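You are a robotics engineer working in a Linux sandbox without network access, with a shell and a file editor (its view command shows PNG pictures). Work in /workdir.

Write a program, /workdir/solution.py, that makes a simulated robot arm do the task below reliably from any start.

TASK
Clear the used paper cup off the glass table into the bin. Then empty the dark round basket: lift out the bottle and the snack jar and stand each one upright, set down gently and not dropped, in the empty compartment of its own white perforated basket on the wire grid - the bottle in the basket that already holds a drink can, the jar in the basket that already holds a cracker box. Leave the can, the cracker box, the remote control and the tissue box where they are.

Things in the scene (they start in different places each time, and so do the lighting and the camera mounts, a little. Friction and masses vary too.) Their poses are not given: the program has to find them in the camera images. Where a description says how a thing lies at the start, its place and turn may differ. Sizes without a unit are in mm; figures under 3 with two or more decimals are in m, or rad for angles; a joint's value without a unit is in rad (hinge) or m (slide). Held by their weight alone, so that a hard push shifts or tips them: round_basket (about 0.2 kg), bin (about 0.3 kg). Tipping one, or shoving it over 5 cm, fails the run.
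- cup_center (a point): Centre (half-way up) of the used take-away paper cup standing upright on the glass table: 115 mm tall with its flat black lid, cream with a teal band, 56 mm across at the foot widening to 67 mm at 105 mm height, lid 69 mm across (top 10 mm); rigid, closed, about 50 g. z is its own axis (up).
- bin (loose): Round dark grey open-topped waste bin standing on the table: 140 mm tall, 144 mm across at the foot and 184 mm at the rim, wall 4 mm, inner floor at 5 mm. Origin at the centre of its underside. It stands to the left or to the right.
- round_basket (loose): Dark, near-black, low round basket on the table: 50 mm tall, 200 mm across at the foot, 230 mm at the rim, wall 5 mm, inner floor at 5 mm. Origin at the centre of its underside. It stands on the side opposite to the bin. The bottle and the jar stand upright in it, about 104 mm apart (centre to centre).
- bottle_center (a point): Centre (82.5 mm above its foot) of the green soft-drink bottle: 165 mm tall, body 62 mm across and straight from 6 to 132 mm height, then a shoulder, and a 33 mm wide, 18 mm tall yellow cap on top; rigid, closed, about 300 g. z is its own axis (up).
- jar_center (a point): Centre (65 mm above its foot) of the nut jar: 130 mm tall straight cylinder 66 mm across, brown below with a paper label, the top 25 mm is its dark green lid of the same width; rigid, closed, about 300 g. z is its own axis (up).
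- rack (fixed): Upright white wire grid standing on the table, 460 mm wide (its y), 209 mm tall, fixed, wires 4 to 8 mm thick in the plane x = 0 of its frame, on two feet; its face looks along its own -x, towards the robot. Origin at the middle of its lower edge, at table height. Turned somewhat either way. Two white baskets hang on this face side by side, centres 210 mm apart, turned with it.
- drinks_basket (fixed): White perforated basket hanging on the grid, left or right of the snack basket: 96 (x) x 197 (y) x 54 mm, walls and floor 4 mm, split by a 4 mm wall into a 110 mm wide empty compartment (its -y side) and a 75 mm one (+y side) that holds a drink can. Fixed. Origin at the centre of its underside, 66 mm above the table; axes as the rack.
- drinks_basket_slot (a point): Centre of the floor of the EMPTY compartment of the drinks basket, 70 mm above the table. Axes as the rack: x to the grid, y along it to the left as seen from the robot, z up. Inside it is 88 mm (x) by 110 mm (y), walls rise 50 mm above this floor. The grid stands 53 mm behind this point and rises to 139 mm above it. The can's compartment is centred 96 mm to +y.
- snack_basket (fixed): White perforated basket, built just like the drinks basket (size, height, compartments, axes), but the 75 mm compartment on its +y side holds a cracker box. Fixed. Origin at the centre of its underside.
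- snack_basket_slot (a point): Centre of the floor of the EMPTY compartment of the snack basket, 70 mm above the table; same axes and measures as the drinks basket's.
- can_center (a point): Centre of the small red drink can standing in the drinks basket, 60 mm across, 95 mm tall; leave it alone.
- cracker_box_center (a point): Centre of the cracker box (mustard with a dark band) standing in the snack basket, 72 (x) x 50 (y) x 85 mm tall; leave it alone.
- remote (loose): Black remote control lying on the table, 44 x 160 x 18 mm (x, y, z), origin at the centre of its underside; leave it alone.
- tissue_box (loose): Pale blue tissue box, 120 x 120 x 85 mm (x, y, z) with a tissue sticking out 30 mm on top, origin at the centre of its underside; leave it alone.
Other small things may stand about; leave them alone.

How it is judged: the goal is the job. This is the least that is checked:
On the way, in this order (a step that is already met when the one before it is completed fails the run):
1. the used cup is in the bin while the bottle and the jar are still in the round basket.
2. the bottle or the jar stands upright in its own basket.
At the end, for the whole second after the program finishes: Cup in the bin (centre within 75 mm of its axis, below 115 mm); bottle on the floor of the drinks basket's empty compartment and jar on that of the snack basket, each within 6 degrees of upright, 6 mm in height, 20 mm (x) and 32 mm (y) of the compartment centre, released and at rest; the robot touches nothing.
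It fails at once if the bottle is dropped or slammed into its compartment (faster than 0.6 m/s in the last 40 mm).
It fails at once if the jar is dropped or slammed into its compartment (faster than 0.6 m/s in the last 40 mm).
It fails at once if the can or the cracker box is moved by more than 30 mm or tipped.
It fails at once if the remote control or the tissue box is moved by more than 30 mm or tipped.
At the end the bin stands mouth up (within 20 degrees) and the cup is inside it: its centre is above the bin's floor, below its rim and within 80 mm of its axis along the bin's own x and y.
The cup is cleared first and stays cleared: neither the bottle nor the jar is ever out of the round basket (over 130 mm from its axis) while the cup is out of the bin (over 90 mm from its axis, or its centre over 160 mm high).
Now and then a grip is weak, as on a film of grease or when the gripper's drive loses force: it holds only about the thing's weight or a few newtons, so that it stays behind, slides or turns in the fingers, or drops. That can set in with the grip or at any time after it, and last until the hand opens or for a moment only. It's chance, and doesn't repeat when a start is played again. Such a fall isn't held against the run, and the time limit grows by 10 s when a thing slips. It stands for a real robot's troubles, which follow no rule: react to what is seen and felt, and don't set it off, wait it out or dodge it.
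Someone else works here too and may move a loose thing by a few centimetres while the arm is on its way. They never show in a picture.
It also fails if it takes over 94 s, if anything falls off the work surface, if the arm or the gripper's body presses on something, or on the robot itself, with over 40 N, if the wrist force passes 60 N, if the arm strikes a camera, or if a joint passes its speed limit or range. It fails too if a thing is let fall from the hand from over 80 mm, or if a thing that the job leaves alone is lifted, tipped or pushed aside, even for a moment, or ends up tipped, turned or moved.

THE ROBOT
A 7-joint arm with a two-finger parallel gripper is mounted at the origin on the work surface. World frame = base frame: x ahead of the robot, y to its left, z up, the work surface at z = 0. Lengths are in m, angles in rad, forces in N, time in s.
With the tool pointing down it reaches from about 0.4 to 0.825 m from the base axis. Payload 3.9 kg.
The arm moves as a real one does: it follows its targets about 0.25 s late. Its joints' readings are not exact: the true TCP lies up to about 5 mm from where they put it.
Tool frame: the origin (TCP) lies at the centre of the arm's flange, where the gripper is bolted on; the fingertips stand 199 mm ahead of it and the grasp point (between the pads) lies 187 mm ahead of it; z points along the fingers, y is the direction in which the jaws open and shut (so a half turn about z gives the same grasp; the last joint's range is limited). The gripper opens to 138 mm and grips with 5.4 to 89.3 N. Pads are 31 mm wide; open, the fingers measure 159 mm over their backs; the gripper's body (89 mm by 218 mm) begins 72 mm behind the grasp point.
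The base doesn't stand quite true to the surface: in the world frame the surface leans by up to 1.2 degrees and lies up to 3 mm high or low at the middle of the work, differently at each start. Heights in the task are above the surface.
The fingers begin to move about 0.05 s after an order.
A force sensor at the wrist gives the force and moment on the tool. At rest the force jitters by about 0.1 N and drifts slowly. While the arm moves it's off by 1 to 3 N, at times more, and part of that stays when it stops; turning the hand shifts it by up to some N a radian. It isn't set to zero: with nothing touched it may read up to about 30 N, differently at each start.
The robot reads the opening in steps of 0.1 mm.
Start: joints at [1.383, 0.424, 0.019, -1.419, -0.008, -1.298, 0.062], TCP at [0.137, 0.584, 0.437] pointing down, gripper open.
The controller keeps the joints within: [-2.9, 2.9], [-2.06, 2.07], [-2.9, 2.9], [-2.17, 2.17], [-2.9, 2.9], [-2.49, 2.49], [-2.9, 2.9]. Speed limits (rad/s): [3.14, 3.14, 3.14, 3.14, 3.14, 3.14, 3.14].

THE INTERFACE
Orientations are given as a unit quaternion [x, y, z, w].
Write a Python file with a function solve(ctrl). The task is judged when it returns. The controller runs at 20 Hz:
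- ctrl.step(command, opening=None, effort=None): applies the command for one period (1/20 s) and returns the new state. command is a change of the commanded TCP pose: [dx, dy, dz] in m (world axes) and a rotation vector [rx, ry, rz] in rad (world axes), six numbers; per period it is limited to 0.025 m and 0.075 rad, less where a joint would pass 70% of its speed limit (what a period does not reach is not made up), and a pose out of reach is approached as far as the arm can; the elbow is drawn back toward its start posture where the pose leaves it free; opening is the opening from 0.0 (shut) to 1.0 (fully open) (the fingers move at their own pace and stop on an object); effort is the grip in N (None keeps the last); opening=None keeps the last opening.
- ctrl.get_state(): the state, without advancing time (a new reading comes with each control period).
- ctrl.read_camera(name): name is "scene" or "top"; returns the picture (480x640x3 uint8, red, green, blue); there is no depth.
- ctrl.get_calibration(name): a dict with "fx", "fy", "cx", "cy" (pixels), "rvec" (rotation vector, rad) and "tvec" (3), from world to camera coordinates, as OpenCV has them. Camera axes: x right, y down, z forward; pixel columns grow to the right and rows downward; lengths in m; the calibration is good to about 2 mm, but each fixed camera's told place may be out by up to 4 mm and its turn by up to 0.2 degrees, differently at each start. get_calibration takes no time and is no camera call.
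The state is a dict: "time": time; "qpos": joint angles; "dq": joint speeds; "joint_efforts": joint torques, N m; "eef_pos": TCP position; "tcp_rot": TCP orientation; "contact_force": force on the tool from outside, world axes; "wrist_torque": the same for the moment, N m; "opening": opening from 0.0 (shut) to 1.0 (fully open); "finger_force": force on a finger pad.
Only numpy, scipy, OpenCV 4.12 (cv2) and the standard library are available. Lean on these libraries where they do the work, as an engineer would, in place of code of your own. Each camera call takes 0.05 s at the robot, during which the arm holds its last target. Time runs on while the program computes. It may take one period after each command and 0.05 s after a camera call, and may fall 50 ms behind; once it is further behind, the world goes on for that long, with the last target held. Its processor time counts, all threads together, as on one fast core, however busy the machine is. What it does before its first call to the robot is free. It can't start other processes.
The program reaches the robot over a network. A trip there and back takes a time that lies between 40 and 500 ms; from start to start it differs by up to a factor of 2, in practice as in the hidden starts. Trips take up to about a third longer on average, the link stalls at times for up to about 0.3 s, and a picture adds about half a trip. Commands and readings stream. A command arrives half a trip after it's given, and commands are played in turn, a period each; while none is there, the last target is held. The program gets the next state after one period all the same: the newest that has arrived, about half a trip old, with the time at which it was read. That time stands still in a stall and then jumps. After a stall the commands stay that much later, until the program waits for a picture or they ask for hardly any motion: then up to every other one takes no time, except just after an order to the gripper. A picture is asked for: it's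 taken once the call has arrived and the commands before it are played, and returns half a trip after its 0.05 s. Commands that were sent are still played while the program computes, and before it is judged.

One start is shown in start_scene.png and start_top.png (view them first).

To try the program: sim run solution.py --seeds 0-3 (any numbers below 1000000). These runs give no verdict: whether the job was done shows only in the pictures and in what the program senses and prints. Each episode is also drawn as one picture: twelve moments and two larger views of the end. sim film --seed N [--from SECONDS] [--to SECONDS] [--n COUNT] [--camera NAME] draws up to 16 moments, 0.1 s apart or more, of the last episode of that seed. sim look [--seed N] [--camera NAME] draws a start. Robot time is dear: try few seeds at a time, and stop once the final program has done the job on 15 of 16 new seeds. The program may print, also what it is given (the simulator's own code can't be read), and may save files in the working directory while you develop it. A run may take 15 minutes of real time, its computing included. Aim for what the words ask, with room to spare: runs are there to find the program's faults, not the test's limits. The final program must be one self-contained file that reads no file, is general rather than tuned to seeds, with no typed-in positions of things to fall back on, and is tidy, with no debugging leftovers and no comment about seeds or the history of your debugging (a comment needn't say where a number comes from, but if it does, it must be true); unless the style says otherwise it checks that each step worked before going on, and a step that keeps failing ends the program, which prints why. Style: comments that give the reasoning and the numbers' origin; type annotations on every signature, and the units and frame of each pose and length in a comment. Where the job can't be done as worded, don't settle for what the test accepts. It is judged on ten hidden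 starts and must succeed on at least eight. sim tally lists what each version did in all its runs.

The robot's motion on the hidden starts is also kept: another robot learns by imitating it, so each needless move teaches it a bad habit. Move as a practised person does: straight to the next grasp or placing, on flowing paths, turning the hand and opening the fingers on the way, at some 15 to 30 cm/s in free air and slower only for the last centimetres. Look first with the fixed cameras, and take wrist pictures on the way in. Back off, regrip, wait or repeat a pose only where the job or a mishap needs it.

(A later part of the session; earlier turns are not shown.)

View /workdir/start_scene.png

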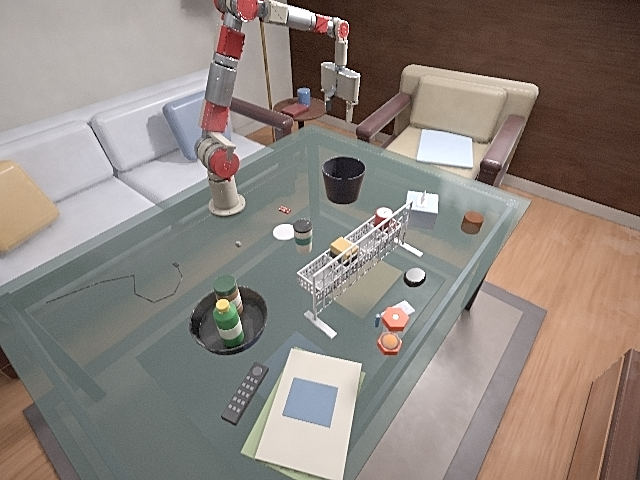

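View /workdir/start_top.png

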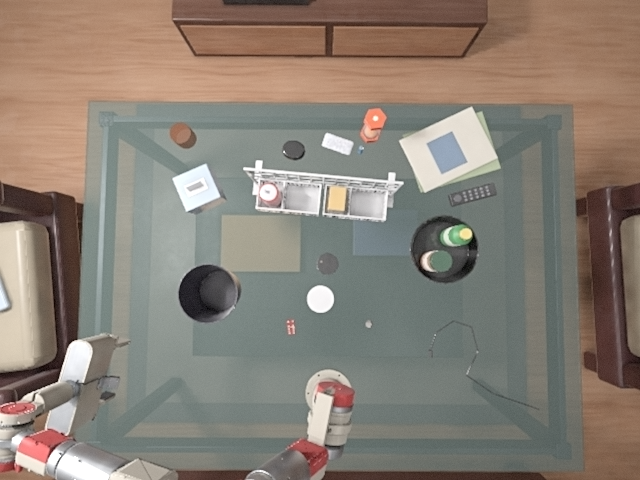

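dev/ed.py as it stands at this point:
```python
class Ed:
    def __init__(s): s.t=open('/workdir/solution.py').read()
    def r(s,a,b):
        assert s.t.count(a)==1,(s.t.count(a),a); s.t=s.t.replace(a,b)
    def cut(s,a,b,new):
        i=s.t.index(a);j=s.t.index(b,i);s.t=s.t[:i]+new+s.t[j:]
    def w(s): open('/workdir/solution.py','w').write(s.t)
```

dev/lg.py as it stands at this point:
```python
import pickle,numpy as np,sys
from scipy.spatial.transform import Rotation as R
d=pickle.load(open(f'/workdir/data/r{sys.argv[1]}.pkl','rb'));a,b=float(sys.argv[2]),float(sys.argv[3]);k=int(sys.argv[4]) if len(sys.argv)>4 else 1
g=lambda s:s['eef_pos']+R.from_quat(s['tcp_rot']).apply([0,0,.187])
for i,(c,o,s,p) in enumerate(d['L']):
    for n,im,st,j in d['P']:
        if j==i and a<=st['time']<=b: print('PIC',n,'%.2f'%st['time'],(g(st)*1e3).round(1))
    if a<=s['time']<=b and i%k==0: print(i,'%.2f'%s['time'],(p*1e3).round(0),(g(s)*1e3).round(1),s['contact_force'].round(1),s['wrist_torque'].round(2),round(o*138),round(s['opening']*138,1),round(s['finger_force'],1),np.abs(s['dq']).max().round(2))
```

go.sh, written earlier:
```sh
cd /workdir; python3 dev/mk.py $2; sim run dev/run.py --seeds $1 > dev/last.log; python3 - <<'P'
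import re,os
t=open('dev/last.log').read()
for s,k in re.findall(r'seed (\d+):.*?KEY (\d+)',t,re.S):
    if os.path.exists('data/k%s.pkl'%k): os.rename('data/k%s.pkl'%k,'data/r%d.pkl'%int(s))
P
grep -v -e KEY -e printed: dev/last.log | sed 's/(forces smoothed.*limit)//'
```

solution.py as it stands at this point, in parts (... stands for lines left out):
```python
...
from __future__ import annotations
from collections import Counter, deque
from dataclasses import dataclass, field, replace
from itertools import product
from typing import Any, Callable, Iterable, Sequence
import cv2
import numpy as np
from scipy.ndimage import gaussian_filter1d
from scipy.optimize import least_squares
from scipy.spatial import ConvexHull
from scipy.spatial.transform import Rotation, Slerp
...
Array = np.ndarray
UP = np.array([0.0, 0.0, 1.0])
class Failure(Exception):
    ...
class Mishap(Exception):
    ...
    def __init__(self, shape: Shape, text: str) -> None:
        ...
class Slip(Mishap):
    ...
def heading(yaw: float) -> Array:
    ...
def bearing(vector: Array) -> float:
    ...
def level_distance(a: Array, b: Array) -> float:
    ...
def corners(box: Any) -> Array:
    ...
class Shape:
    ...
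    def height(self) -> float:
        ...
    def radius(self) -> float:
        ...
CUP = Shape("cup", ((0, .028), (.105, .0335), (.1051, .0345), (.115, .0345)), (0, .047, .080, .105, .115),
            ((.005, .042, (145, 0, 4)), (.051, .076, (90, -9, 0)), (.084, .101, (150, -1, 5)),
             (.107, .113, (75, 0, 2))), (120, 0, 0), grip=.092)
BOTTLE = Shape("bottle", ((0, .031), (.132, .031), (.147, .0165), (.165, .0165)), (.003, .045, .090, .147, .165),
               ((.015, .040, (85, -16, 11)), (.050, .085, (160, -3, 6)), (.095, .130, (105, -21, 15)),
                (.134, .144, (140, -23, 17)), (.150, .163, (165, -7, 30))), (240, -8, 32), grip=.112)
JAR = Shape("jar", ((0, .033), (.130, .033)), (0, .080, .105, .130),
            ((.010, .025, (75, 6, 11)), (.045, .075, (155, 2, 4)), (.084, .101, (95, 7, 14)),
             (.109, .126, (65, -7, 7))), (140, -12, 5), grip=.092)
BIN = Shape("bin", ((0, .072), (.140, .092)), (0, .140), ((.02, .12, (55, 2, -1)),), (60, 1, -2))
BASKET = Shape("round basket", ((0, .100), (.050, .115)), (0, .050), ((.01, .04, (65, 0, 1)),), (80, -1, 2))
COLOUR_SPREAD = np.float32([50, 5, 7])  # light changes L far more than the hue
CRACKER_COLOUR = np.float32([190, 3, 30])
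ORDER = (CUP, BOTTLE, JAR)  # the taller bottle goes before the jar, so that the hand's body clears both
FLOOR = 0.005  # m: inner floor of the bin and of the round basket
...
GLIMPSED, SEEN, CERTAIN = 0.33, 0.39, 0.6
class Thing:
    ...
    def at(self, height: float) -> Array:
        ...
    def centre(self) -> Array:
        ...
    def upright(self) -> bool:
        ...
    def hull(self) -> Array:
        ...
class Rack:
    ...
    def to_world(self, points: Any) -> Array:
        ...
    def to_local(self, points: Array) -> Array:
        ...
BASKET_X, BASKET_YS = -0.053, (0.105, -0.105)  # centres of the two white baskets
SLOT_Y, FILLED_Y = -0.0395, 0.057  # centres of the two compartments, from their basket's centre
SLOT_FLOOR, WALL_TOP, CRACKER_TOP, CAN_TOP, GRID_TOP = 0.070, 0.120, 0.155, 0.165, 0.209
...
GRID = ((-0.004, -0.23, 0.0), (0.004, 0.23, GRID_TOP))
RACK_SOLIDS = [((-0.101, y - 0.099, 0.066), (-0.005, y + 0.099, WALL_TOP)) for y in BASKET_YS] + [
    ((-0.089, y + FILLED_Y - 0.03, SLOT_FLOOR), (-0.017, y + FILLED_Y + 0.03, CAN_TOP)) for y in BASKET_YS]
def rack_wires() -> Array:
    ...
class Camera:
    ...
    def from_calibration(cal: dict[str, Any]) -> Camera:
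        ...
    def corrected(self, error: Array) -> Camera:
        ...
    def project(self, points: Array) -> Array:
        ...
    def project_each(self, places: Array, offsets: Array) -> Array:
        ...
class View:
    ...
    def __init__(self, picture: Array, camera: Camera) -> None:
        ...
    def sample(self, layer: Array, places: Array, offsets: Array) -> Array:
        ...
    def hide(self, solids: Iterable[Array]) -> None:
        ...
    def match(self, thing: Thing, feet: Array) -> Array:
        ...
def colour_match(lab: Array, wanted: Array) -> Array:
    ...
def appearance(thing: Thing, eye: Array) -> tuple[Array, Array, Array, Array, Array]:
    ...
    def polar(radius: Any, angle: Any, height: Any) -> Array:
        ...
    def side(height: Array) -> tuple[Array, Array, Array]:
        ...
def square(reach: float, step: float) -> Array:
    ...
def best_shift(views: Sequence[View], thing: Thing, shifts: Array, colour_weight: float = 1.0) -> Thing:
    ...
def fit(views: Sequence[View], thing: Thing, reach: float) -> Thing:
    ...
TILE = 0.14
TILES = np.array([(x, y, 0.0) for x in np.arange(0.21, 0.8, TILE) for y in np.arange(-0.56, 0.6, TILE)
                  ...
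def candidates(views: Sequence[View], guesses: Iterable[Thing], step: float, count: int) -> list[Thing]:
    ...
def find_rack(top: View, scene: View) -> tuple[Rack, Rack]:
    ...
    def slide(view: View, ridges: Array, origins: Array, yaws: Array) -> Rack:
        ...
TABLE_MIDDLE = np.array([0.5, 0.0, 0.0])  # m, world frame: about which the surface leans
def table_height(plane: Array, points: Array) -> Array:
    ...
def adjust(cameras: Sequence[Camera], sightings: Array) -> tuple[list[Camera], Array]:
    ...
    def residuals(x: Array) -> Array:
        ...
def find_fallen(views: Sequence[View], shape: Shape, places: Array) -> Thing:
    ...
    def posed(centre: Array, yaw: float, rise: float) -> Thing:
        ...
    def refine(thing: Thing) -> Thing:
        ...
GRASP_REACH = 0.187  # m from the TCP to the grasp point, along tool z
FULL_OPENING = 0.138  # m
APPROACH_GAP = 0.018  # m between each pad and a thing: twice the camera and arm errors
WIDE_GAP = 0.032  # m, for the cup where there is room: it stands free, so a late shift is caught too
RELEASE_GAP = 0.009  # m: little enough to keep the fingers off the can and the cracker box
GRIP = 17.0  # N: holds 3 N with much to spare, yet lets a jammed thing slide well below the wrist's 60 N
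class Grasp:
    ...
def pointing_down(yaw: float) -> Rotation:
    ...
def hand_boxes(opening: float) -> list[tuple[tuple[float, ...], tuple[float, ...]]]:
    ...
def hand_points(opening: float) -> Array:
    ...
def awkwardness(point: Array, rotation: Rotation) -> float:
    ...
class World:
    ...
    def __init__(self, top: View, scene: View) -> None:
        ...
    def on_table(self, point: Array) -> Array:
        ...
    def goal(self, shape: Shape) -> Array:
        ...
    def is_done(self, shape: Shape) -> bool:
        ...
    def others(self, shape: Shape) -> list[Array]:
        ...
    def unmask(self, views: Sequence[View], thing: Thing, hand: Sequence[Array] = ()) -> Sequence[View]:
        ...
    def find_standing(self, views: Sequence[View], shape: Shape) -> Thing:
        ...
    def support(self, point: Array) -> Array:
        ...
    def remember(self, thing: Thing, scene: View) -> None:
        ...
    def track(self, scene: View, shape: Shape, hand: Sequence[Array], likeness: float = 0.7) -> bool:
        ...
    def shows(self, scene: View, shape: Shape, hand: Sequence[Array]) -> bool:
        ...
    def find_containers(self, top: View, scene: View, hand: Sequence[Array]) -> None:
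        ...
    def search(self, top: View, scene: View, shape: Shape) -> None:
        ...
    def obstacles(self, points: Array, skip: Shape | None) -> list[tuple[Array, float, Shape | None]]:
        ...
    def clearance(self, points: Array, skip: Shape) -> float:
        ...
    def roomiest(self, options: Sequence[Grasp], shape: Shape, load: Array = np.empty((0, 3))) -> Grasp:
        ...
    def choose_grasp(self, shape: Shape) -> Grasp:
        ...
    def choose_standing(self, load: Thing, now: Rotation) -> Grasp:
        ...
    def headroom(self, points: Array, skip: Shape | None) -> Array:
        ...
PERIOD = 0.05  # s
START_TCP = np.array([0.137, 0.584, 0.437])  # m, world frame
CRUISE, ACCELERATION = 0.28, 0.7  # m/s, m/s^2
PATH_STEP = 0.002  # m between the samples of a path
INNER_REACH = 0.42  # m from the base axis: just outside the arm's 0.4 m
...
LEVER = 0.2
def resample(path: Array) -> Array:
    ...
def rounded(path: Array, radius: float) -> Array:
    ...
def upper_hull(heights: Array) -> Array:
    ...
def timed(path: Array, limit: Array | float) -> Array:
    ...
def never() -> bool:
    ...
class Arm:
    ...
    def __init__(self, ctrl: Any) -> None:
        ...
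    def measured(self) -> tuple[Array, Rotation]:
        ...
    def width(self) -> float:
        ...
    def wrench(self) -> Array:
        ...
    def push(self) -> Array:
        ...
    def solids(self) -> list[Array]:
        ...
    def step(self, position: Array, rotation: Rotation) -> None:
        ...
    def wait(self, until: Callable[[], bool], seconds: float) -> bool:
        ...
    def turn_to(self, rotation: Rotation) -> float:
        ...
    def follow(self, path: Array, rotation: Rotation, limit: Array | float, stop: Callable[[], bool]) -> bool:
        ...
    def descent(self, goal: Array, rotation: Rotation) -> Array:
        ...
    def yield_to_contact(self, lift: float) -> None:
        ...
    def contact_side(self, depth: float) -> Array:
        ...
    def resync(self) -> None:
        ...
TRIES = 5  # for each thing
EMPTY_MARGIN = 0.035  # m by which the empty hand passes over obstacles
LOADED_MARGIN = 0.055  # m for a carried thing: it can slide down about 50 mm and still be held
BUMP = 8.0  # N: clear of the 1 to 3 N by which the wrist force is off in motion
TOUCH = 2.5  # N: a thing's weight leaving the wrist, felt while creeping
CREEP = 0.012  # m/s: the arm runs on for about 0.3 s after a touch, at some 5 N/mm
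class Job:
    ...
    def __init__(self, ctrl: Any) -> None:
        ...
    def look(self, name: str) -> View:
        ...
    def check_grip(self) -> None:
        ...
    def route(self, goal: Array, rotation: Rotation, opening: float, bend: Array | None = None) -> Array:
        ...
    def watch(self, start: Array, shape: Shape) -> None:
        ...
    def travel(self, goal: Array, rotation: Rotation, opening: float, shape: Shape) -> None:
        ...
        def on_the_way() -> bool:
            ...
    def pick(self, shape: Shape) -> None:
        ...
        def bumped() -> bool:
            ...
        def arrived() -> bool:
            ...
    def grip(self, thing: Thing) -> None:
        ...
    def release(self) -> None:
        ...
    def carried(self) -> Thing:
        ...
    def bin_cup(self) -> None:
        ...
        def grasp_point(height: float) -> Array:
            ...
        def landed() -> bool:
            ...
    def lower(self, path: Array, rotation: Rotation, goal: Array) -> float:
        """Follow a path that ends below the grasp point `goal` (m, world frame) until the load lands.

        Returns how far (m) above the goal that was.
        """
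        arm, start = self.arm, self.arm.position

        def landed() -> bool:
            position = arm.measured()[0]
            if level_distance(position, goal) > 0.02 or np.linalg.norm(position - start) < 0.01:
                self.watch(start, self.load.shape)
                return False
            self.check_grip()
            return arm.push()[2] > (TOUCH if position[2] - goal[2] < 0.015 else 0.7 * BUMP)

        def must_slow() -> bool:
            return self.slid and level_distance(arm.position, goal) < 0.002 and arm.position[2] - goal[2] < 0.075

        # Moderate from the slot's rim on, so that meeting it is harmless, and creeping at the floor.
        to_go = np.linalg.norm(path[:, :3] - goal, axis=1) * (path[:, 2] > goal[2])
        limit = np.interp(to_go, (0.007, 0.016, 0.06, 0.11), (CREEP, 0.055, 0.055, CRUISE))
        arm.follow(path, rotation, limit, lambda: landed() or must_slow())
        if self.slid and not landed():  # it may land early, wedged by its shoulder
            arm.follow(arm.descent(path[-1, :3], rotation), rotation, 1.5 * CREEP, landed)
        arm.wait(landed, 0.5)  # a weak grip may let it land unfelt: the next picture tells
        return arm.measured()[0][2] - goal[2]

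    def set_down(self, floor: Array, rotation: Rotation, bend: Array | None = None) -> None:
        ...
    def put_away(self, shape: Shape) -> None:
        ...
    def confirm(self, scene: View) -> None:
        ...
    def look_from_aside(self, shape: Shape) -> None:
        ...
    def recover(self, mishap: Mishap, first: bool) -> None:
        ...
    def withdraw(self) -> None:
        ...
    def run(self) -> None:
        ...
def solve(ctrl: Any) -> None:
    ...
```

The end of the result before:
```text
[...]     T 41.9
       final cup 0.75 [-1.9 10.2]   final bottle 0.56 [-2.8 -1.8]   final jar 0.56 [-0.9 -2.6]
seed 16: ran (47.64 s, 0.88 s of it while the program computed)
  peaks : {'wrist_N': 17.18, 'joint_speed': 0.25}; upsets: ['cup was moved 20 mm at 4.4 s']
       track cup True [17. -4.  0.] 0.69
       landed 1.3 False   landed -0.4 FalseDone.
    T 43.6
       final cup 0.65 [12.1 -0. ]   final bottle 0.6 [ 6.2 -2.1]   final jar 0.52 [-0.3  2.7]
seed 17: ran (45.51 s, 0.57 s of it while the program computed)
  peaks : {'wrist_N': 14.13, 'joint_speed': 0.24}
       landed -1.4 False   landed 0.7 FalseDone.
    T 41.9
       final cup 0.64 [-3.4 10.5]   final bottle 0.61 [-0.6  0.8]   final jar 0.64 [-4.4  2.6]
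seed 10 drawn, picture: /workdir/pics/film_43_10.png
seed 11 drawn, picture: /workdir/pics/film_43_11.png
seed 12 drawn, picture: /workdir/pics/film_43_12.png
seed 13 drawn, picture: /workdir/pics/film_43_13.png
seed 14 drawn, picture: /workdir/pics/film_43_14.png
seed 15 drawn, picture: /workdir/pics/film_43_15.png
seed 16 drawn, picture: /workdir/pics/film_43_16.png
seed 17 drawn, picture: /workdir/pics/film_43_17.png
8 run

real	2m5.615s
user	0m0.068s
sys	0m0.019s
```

```bash
cd /workdir/dev; python3 - <<'E'
from ed import *
e=Ed()
e.r('''        to_go = np.linalg.norm(path[:, :3] - goal, axis=1) * (path[:, 2] > goal[2])
''','''        to_go = np.arange(len(path))[::-1] * np.linalg.norm(path[1] - path[0]) - (goal[2] - path[-1, 2])
''')
e.w()
E
cat > pl.py <<'E'
import pickle,numpy as np,sys,cv2
from scipy.spatial.transform import Rotation as R
g=lambda s:s['eef_pos']+R.from_quat(s['tcp_rot']).apply([0,0,.187])
rows=[]
for sd in sys.argv[1:]:
    d=pickle.load(open(f'/workdir/data/r{sd}.pkl','rb'));S=[l[2] for l in d['L']]
    t=np.array([s['time'] for s in S]);P=np.array([g(s) for s in S]);T=np.arange(0,t[-1],.05);Q=np.stack([np.interp(T,t,p) for p in P.T],1)
    v=np.linalg.norm(Q[4:]-Q[:-4],axis=1)/.2;im=np.full((400,1800,3),255,np.uint8);k=1350/t[-1]
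    for y in(0,.1,.2,.3):cv2.line(im,(0,int(380-y*1000)),(1350,int(380-y*1000)),(200,200,200))
    for x in range(0,int(t[-1]),2):cv2.putText(im,str(x),(int(x*k),395),0,.4,(0,0,0))
    for tt,y,c in((T[2:-2],v,(0,0,255)),(t,P[:,2],(255,0,0)),(t,np.array([s['opening']*.138 for s in S]),(0,160,0)),(t,np.array([s['contact_force'][2]-S[0]['contact_force'][2] for s in S])/300+.02,(0,0,0))):
        cv2.polylines(im,[np.int32(np.c_[tt*k,380-y*1000])],False,c)
    cv2.polylines(im,[np.int32(np.c_[1600-P[:,1]*400,380-P[:,0]*400])],False,(0,0,0));rows.append(im)
cv2.imwrite('/workdir/dev/o.png',np.vstack(rows))
E
cd ..; bash dev/go.sh 18-21; python3 dev/pl.py 18 19 20
```

View /workdir/dev/o.png

```text
seed 18: ran (35.58 s, 0.72 s of it while the program computed)
  peaks : {'wrist_N': 19.33, 'joint_speed': 0.2}; upsets: ['cup was moved 35 mm at 3.9 s']
       track cup True [27. 20.  0.] 0.65
       track jar False [0. 0. 0.] 0.68
       landed 16.0 False   landed 3.9 FalseDone.
    T 31.3
       final cup 0.73 [ 9.7 -3.2]   final bottle 0.51 [8.7 4.9]   final jar 0.65 [-0.4 -3.4]
seed 19: ran (36.91 s, 0.47 s of it while the program computed)
  peaks : {'wrist_N': 13.45, 'joint_speed': 0.24}
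       track bin True [-7.  6.  0.] 0.69
       landed 4.6 False   landed 3.3 FalseDone.
    T 32.6
       final cup 0.64 [8.9 1.9]   final bottle 0.55 [ 2.6 -0.9]   final jar 0.62 [3.3 0.4]
seed 20: ran (35.21 s, 0.59 s of it while the program computed)
  peaks : {'wrist_N': 12.06, 'joint_speed': 0.22}; upsets: ['cup was moved 26 mm at 3.8 s']
       track cup True [-19.  15.   0.] 0.68
       landed 4.6 False   landed 1.0 FalseDone.
    T 31.4
       final cup 0.72 [ 2.8 -7.5]   final bottle 0.57 [ 1.1 -3.4]   final jar 0.64 [ 1.4 -0.8]
seed 21: ran (37.1 s, 0.74 s of it while the program computed)
  peaks : {'wrist_N': 13.78, 'joint_speed': 0.21}
       landed -0.5 False   landed -1.6 FalseDone.
    T 33.2
       final cup 0.7 [-6.6 -1.8]   final bottle 0.6 [1.9 0.8]   final jar 0.65 [-4.8  1.7]
seed 18 drawn, picture: /workdir/pics/film_47_18.png
seed 19 drawn, picture: /workdir/pics/film_47_19.png
seed 20 drawn, picture: /workdir/pics/film_47_20.png
seed 21 drawn, picture: /workdir/pics/film_47_21.png
4 run
```

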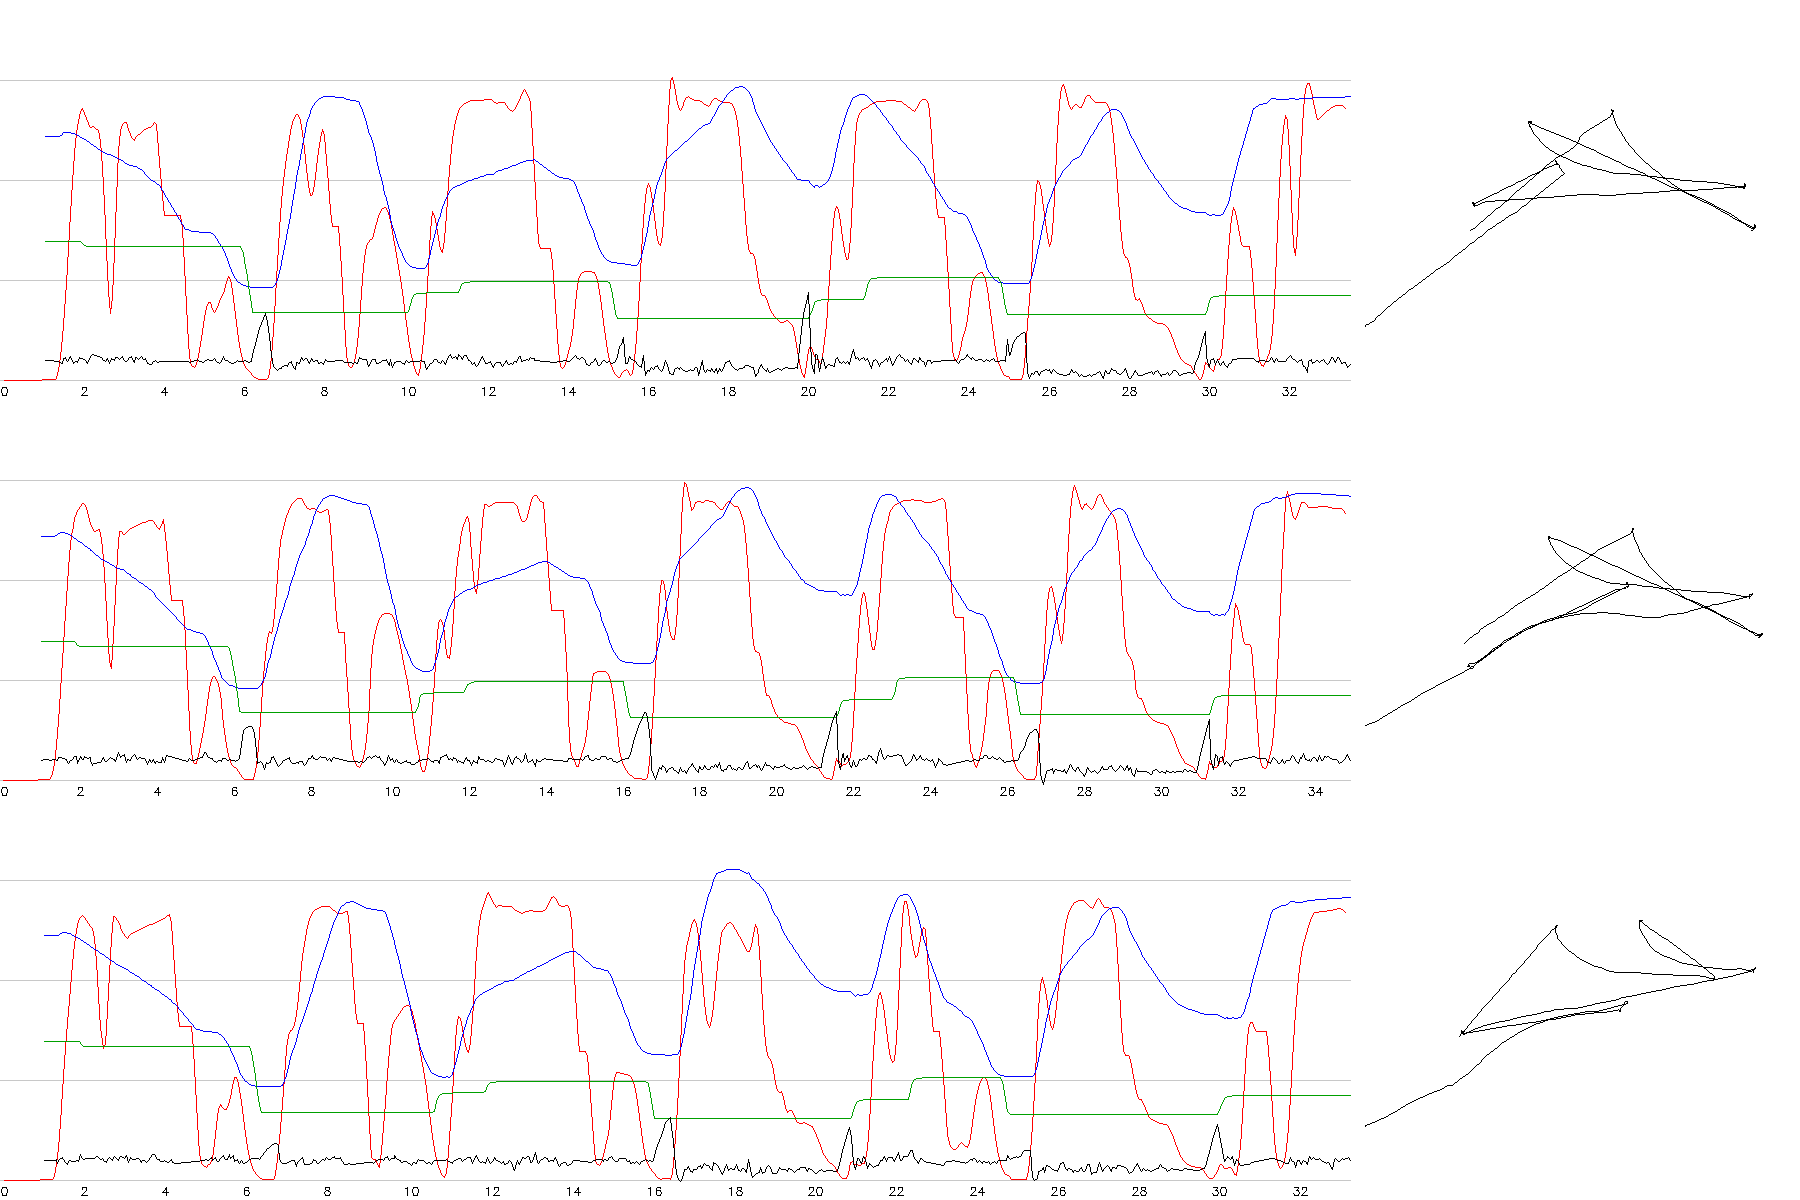

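```bash
cd /workdir; python3 dev/lg.py 19 1.9 3.1 | cut -c1-60;python3 dev/lg.py 18 13.2 16.4 2; python3 dev/lg.py 18 18.6 21 ; sim film --seed 18 --from 15 --to 22 --n 12
```

```text
17 1.94 [220. 429. 229.] [172.  518.4 241.9] [ -4.5 -13.9  1
18 1.99 [227. 418. 228.] [178.6 507.1 240.6] [ -6.  -12.4  1
19 2.02 [233. 406. 226.] [183.1 499.4 239.6] [ -5.6 -14.   1
20 2.08 [239. 395. 225.] [191.  485.8 238. ] [ -4.5 -13.8  1
21 2.14 [245. 384. 223.] [199.1 472.1 236.3] [ -5.5 -12.5  1
22 2.17 [251. 372. 222.] [203.8 464.2 235.3] [ -6.3 -14.2  1
23 2.21 [257. 361. 220.] [208.5 456.3 234.3] [ -5.8 -14.1  1
24 2.27 [263. 350. 219.] [218.  440.4 232.4] [ -5.5 -13.9  1
25 2.34 [269. 339. 217.] [226.7 425.2 230.5] [ -5.4 -12.9  1
26 2.37 [275. 328. 216.] [229.4 419.8 229.8] [ -6.5 -14.3  1
27 2.41 [281. 317. 214.] [234.1 410.8 228.6] [ -7.8 -15.2  1
28 2.44 [289. 307. 213.] [238.  403.5 227.6] [ -6.3 -15.2  1
29 2.44 [297. 298. 211.] [238.  403.5 227.6] [ -6.3 -15.2  1
30 2.44 [305. 289. 210.] [238.  403.5 227.6] [ -6.3 -15.2  1
31 2.62 [313. 279. 208.] [259.2 363.2 221.9] [ -4.7 -14.8  1
32 2.69 [321. 270. 207.] [266.9 348.3 219.7] [ -4.3 -16.4  1
33 2.73 [329. 260. 205.] [271.1 339.9 218.5] [ -3.8 -15.4  1
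34 2.79 [337. 250. 204.] [275.3 330.3 217.3] [ -3.8 -15.3  1
35 2.84 [344. 240. 202.] [277.6 324.3 216.4] [ -4.9 -15.8  1
36 2.87 [351. 230. 201.] [278.4 322.  215.9] [ -5.3 -15.4  1
37 2.94 [358. 219. 200.] [282.2 317.  214.1] [ -6.1 -14.6  1
38 2.98 [364. 208. 198.] [285.4 313.8 213.2] [-10.  -10.9  1
39 3.02 [370. 197. 197.] [291.1 308.9 212.3] [ -5.4 -13.3  1
40 3.09 [376. 186. 195.] [303.6 294.1 211.6] [ -4.7 -15.7  1
224 13.25 [ 484. -354.  211.] [ 476.2 -264.3  219.8] [ -6.  -12.4   1.6] [-0.02  0.04  0.47] 98 98.0 0.0 0.53
226 13.34 [ 484. -361.  204.] [ 477.8 -289.3  220.1] [ -6.1 -12.6   1.3] [-0.04  0.02  0.49] 98 98.0 0.0 0.51
PIC scene 13.78 [ 480.7 -358.1  206.5]
228 13.88 [ 484. -363.  201.] [ 482.6 -359.8  204. ] [ -7.  -12.4  -0. ] [-0.03  0.01  0.47] 98 98.0 0.0 0.04
230 13.98 [ 484. -363.  198.] [ 483.7 -360.9  202.5] [ -6.7 -12.6   0.4] [-0.04  0.03  0.48] 98 98.0 0.0 0.02
232 14.07 [ 484. -363.  188.] [ 484.3 -361.2  201.8] [ -6.9 -13.1   0.6] [-0.02  0.04  0.49] 98 98.0 0.0 0.01
234 14.18 [ 484. -363.  177.] [ 485.4 -361.   201.2] [ -7.3 -13.1   0.4] [-0.01  0.06  0.5 ] 98 98.0 0.0 0.04
236 14.28 [ 484. -363.  167.] [ 488.6 -361.   199.9] [ -7.2 -12.5   0.9] [-0.01  0.08  0.45] 98 98.0 0.0 0.1
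238 14.37 [ 484. -363.  156.] [ 489.6 -362.6  195.5] [ -6.8 -13.2   2. ] [-0.04  0.    0.47] 98 98.0 0.0 0.14
240 14.47 [ 484. -363.  145.] [ 486.8 -363.4  184.8] [ -7.1 -13.1   0.9] [-0.02  0.04  0.5 ] 98 98.0 0.0 0.2
242 14.57 [ 484. -363.  134.] [ 485.7 -363.4  175.1] [ -7.2 -12.4   1.1] [0.   0.02 0.49] 98 98.0 0.0 0.22
244 14.66 [ 484. -363.  124.] [ 484.9 -363.6  165.2] [ -7.4 -11.9  -0.6] [-0.03  0.02  0.49] 98 98.0 0.0 0.23
246 14.77 [ 484. -363.  117.] [ 484.3 -363.6  153.5] [ -7.3 -13.    0.2] [-0.01  0.02  0.47] 98 98.0 0.0 0.23
248 14.88 [ 484. -363.  116.] [ 484.1 -363.6  141.8] [ -7.  -12.1   1.2] [-0.02  0.04  0.49] 98 98.0 0.0 0.23
250 14.95 [ 484. -363.  116.] [ 483.9 -363.5  133.9] [ -6.6 -12.5  -0.8] [-0.03  0.03  0.48] 98 98.0 0.0 0.2
252 15.07 [ 484. -363.  116.] [ 483.7 -363.2  124.3] [ -6.4 -13.    0.5] [-0.01  0.03  0.48] 0 98.0 0.0 0.13
254 15.16 [ 484. -363.  116.] [ 483.7 -363.2  120.2] [ -6.6 -12.7  -0. ] [-0.01  0.03  0.49] 0 98.0 0.0 0.08
256 15.28 [ 484. -363.  116.] [ 483.8 -363.3  117.9] [ -6.8 -12.4  -0.1] [-0.01  0.02  0.47] 0 90.5 0.0 0.04
258 15.38 [ 484. -363.  116.] [ 483.9 -363.3  117.1] [ -6.8 -12.8   0.4] [-0.03  0.01  0.49] 0 66.3 0.0 0.04
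260 15.48 [ 484. -363.  116.] [ 484.  -363.6  116.9] [ -7.1 -12.6   4.7] [0.1  0.05 0.49] 0 61.7 17.0 0.04
262 15.57 [ 484. -363.  120.] [ 483.9 -363.7  116.9] [ -6.8 -12.8   7.4] [0.15 0.03 0.49] 0 61.7 17.0 0.04
264 15.68 [ 484. -363.  130.] [ 483.5 -362.9  115.1] [ -6.8 -12.2  -0.3] [0.01 0.05 0.49] 0 61.5 8.7 0.06
266 15.78 [ 484. -363.  147.] [ 483.7 -362.9  114.8] [ -6.9 -12.2   0.9] [0.01 0.06 0.48] 0 61.5 8.7 0.03
268 15.88 [ 484. -363.  172.] [ 483.4 -362.8  114.8] [ -5.9 -13.6   0.4] [-0.17 -0.16  0.47] 0 61.5 8.7 0.06
270 15.95 [ 484. -362.  193.] [ 480.5 -360.9  116.6] [ -6.2 -12.4  -0.8] [-0.12 -0.01  0.48] 0 61.5 8.7 0.2
272 16.07 [ 484. -358.  208.] [ 479.8 -360.3  131.8] [ -6.3 -11.    2.1] [ 0.05 -0.02  0.49] 0 61.5 17.0 0.28
274 16.17 [ 485. -349.  216.] [ 481.2 -361.   149.1] [ -5.5 -12.2  -2.4] [-0.04 -0.04  0.47] 0 61.5 17.0 0.42
276 16.27 [ 486. -332.  220.] [ 481.6 -360.9  170.9] [ -6.6 -12.2  -1.5] [-0.07 -0.    0.48] 0 61.5 17.0 0.39
278 16.38 [ 487. -307.  223.] [ 481.7 -358.9  188.1] [ -6.2 -13.9  -1.1] [-0.05 -0.05  0.48] 0 61.5 17.0 0.28
323 18.62 [646. 176. 252.] [616.5 165.7 291.3] [ -5.5 -11.6  -0.8] [ 0.07 -0.04  0.48] 0 61.5 17.0 0.43
324 18.67 [646. 176. 248.] [622.7 169.7 289.4] [ -5.2 -12.7  -0.9] [ 0.07 -0.04  0.48] 0 61.5 17.0 0.32
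325 18.71 [646. 176. 245.] [627.1 172.3 287. ] [ -5.8 -12.9  -1.2] [ 0.05 -0.03  0.49] 0 61.5 17.0 0.25
326 18.78 [646. 176. 242.] [632.8 174.8 280.4] [ -7.3 -12.4  -1.6] [-0.    0.03  0.48] 0 61.5 17.0 0.21
327 18.82 [646. 176. 239.] [634.9 175.7 276.4] [ -6.7 -12.7  -1.4] [-0.03  0.02  0.49] 0 61.5 17.0 0.2
328 18.88 [646. 176. 236.] [638.2 177.2 269.3] [ -7.1 -12.9  -4.1] [-0.02  0.05  0.49] 0 61.5 17.0 0.16
329 18.93 [646. 176. 234.] [641.9 178.4 263.9] [ -6.5 -12.5  -3. ] [-0.01 -0.    0.47] 0 61.5 17.0 0.2
330 18.95 [646. 176. 231.] [643.  178.7 262.8] [ -6.5 -11.6  -2.4] [ 0.03 -0.02  0.46] 0 61.5 17.0 0.19
331 19.02 [646. 176. 228.] [646.5 178.7 257.6] [ -5.6 -11.2  -0.7] [ 0.05 -0.1   0.47] 0 61.5 17.0 0.15
332 19.07 [646. 176. 225.] [646.8 177.8 253. ] [ -6.1 -12.5  -1.7] [-0.02  0.04  0.49] 0 61.5 17.0 0.14
333 19.13 [646. 176. 223.] [646.8 176.8 247.8] [ -6.3 -13.2  -2.7] [-0.01  0.05  0.47] 0 61.5 17.0 0.14
334 19.17 [646. 176. 220.] [646.9 176.2 245.2] [ -6.1 -12.7  -1.8] [-0.02  0.04  0.48] 0 61.5 17.0 0.14
335 19.23 [646. 176. 217.] [647.1 175.2 241.1] [ -6.2 -12.5  -2.9] [-0.04  0.03  0.49] 0 61.5 17.0 0.13
336 19.27 [646. 176. 214.] [647.  174.7 237.7] [ -5.6 -12.4  -2.6] [0.   0.04 0.49] 0 61.5 17.0 0.13
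337 19.32 [646. 176. 212.] [647.  174.2 234.9] [ -5.7 -12.9  -2.4] [-0.01  0.04  0.48] 0 61.5 17.0 0.13
338 19.38 [646. 176. 209.] [647.  173.6 231.3] [ -6.5 -12.8  -1.9] [-0.02  0.03  0.47] 0 61.5 17.0 0.12
339 19.42 [646. 176. 206.] [647.  173.1 228.8] [ -6.7 -12.8  -1.8] [-0.01  0.02  0.47] 0 61.5 17.0 0.12
340 19.48 [646. 176. 203.] [647.  172.5 224.9] [ -6.3 -12.3  -2. ] [-0.03  0.02  0.47] 0 61.5 17.0 0.12
341 19.52 [646. 176. 201.] [647.1 172.  222.5] [ -6.  -13.1  -2.3] [-0.06 -0.    0.48] 0 61.5 17.0 0.12
342 19.57 [646. 176. 198.] [646.9 172.3 219.6] [ -5.7 -14.   -1.8] [-0.07  0.03  0.48] 0 61.5 17.0 0.12
343 19.63 [646. 176. 196.] [646.5 173.8 216.3] [ -6.4 -13.1  -1.6] [0.02 0.03 0.49] 0 61.5 17.0 0.12
344 19.68 [646. 176. 195.] [646.2 174.9 213.5] [ -7.  -12.9  -1.6] [0.   0.01 0.49] 0 61.5 17.0 0.12
345 19.73 [646. 176. 193.] [645.9 175.8 210.7] [ -6.1 -12.7  -1.8] [-0.01  0.03  0.48] 0 61.5 17.0 0.12
346 19.78 [646. 176. 192.] [645.7 176.4 207.9] [ -6.8 -11.8  -1.7] [0.   0.02 0.48] 0 61.5 17.0 0.12
347 19.83 [646. 176. 191.] [645.6 176.8 205.2] [ -7.  -12.5  -1.6] [0.03 0.03 0.49] 0 61.5 17.0 0.11
348 19.88 [646. 176. 191.] [645.5 176.9 203. ] [ -7.6 -12.4  -1.4] [0.   0.03 0.49] 0 61.5 17.0 0.1
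349 19.93 [646. 176. 190.] [645.4 176.9 200.7] [ -6.8 -12.8  -1.8] [-0.    0.02  0.48] 0 61.5 17.0 0.09
350 19.98 [646. 176. 189.] [646.5 177.  200. ] [ -5.2 -11.9   4.3] [ 0.15 -0.02  0.48] 0 61.5 17.0 0.04
351 20.02 [646. 176. 189.] [646.7 176.9 199.9] [ -6.9 -11.7   9.7] [0.24 0.22 0.47] 80 61.5 17.0 0.05
352 20.07 [646. 176. 200.] [646.9 176.9 199.9] [ -7.1 -12.4  14.5] [0.39 0.25 0.49] 80 61.5 17.0 0.02
353 20.12 [646. 176. 200.] [646.9 176.9 199.8] [ -7.1 -12.2  17. ] [0.44 0.27 0.48] 80 61.5 17.0 0.02
354 20.18 [646. 176. 200.] [646.9 176.9 199.8] [ -6.9 -12.5  19.3] [0.42 0.27 0.47] 80 61.5 17.0 0.03
355 20.20 [646. 176. 200.] [646.9 176.8 199.7] [ -7.4 -12.7  21. ] [0.39 0.27 0.48] 80 61.5 17.0 0.03
356 20.27 [646. 176. 201.] [646.9 177.2 195.3] [ -7.2 -12.   -0.3] [-0.01  0.05  0.48] 80 67.3 0.0 0.13
357 20.33 [646. 176. 204.] [645.1 177.2 192.3] [ -6.5 -12.8  -3.3] [-0.01  0.08  0.48] 80 76.1 0.0 0.13
358 20.38 [646. 176. 208.] [644.8 176.7 194.4] [ -6.5 -12.8   2.4] [-0.03  0.03  0.47] 80 78.3 0.0 0.05
359 20.43 [646. 176. 214.] [644.7 176.2 194.1] [ -6.3 -12.3   2.2] [-0.01 -0.    0.47] 80 79.5 0.0 0.06
360 20.48 [646. 176. 222.] [642.9 175.8 192.5] [ -7.2 -11.9  -2.6] [0.03 0.05 0.47] 80 79.9 0.0 0.1
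361 20.53 [646. 176. 231.] [641.9 174.8 194.7] [ -7.5 -12.6   1.6] [-0.03  0.07  0.47] 80 80.0 0.0 0.13
362 20.57 [646. 176. 242.] [642.1 174.6 195.5] [ -6.9 -12.4   1. ] [-0.03  0.03  0.47] 80 80.0 0.0 0.05
363 20.62 [646. 176. 253.] [643.2 174.9 196.2] [ -7.5 -11.9  -1.8] [-0.    0.04  0.47] 80 80.0 0.0 0.09
364 20.68 [645. 175. 262.] [644.4 175.  199.7] [ -6.6 -12.4  -0.4] [-0.05 -0.06  0.49] 80 80.0 0.0 0.16
365 20.73 [645. 173. 270.] [644.5 175.1 203.8] [ -5.9 -11.9  -0.7] [-0.01  0.01  0.46] 80 80.0 0.0 0.24
366 20.77 [643. 170. 275.] [644.5 175.3 207.6] [ -5.7 -11.5  -0.9] [0.01 0.03 0.49] 80 80.0 0.0 0.28
367 20.83 [642. 167. 278.] [645.1 175.2 218.1] [ -6.1 -12.1  -1.1] [0.   0.01 0.47] 80 80.0 0.0 0.34
368 20.88 [639. 162. 281.] [645.6 174.9 225.8] [ -7.5 -12.5   0.8] [-0.03  0.    0.48] 80 80.0 0.0 0.36
369 20.93 [636. 155. 282.] [645.9 174.6 234.9] [ -7.8 -12.    1.7] [-0.03 -0.    0.47] 80 80.0 0.0 0.37
370 20.98 [632. 146. 283.] [645.7 174.2 243.6] [ -8.7 -12.4   0. ] [-0.   -0.    0.49] 80 80.0 0.0 0.34
picture: /workdir/pics/part_0_18.png
```

View /workdir/pics/part_0_18.png

```bash
cd /workdir; cat > dev/sl.py <<'E'
import pickle,numpy as np,sys,glob
for f in sorted(glob.glob('/workdir/data/r*.pkl'),key=lambda f:int(f.split('/r')[-1][:-4])):
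    L=pickle.load(open(f,'rb'))['L'];run=[];segs=[]
    for c,o,s,p in L:
        if o==0 and (run or s['finger_force']>12): run.append(s)
        elif run: segs.append(run);run=[]
    for r in segs:
        F=np.array([s['finger_force'] for s in r])[2:];W=np.array([s['opening']*138 for s in r])[2:]
        if len(F) and (F.min()<.85*np.median(F) or np.ptp(W)>.5): print(f,'t0 %.1f'%r[0]['time'],'Fmin %.1f'%F.min(),'n',(F<.85*F.max()).sum(),'at',F.argmin(),'of',len(F),'W',W.max().round(1),W.min().round(1))
E
python3 dev/sl.py
```

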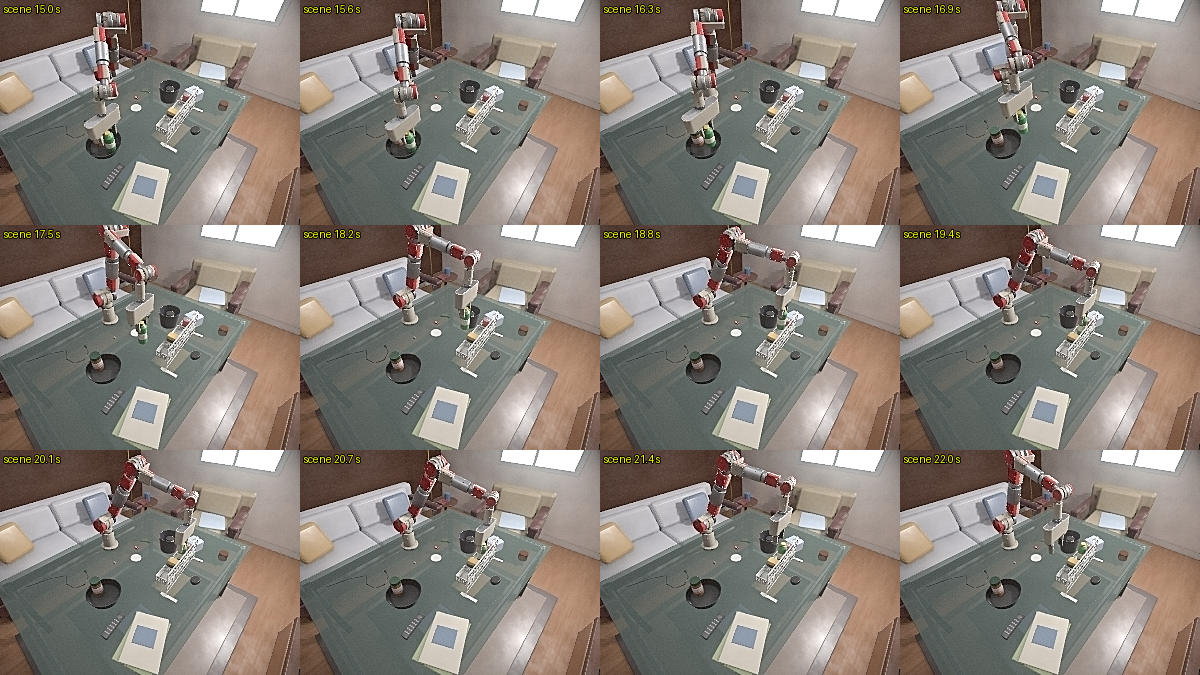

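```text
/workdir/data/r18.pkl t0 15.4 Fmin 8.6 n 9 at 8 of 90 W 61.7 61.5
```

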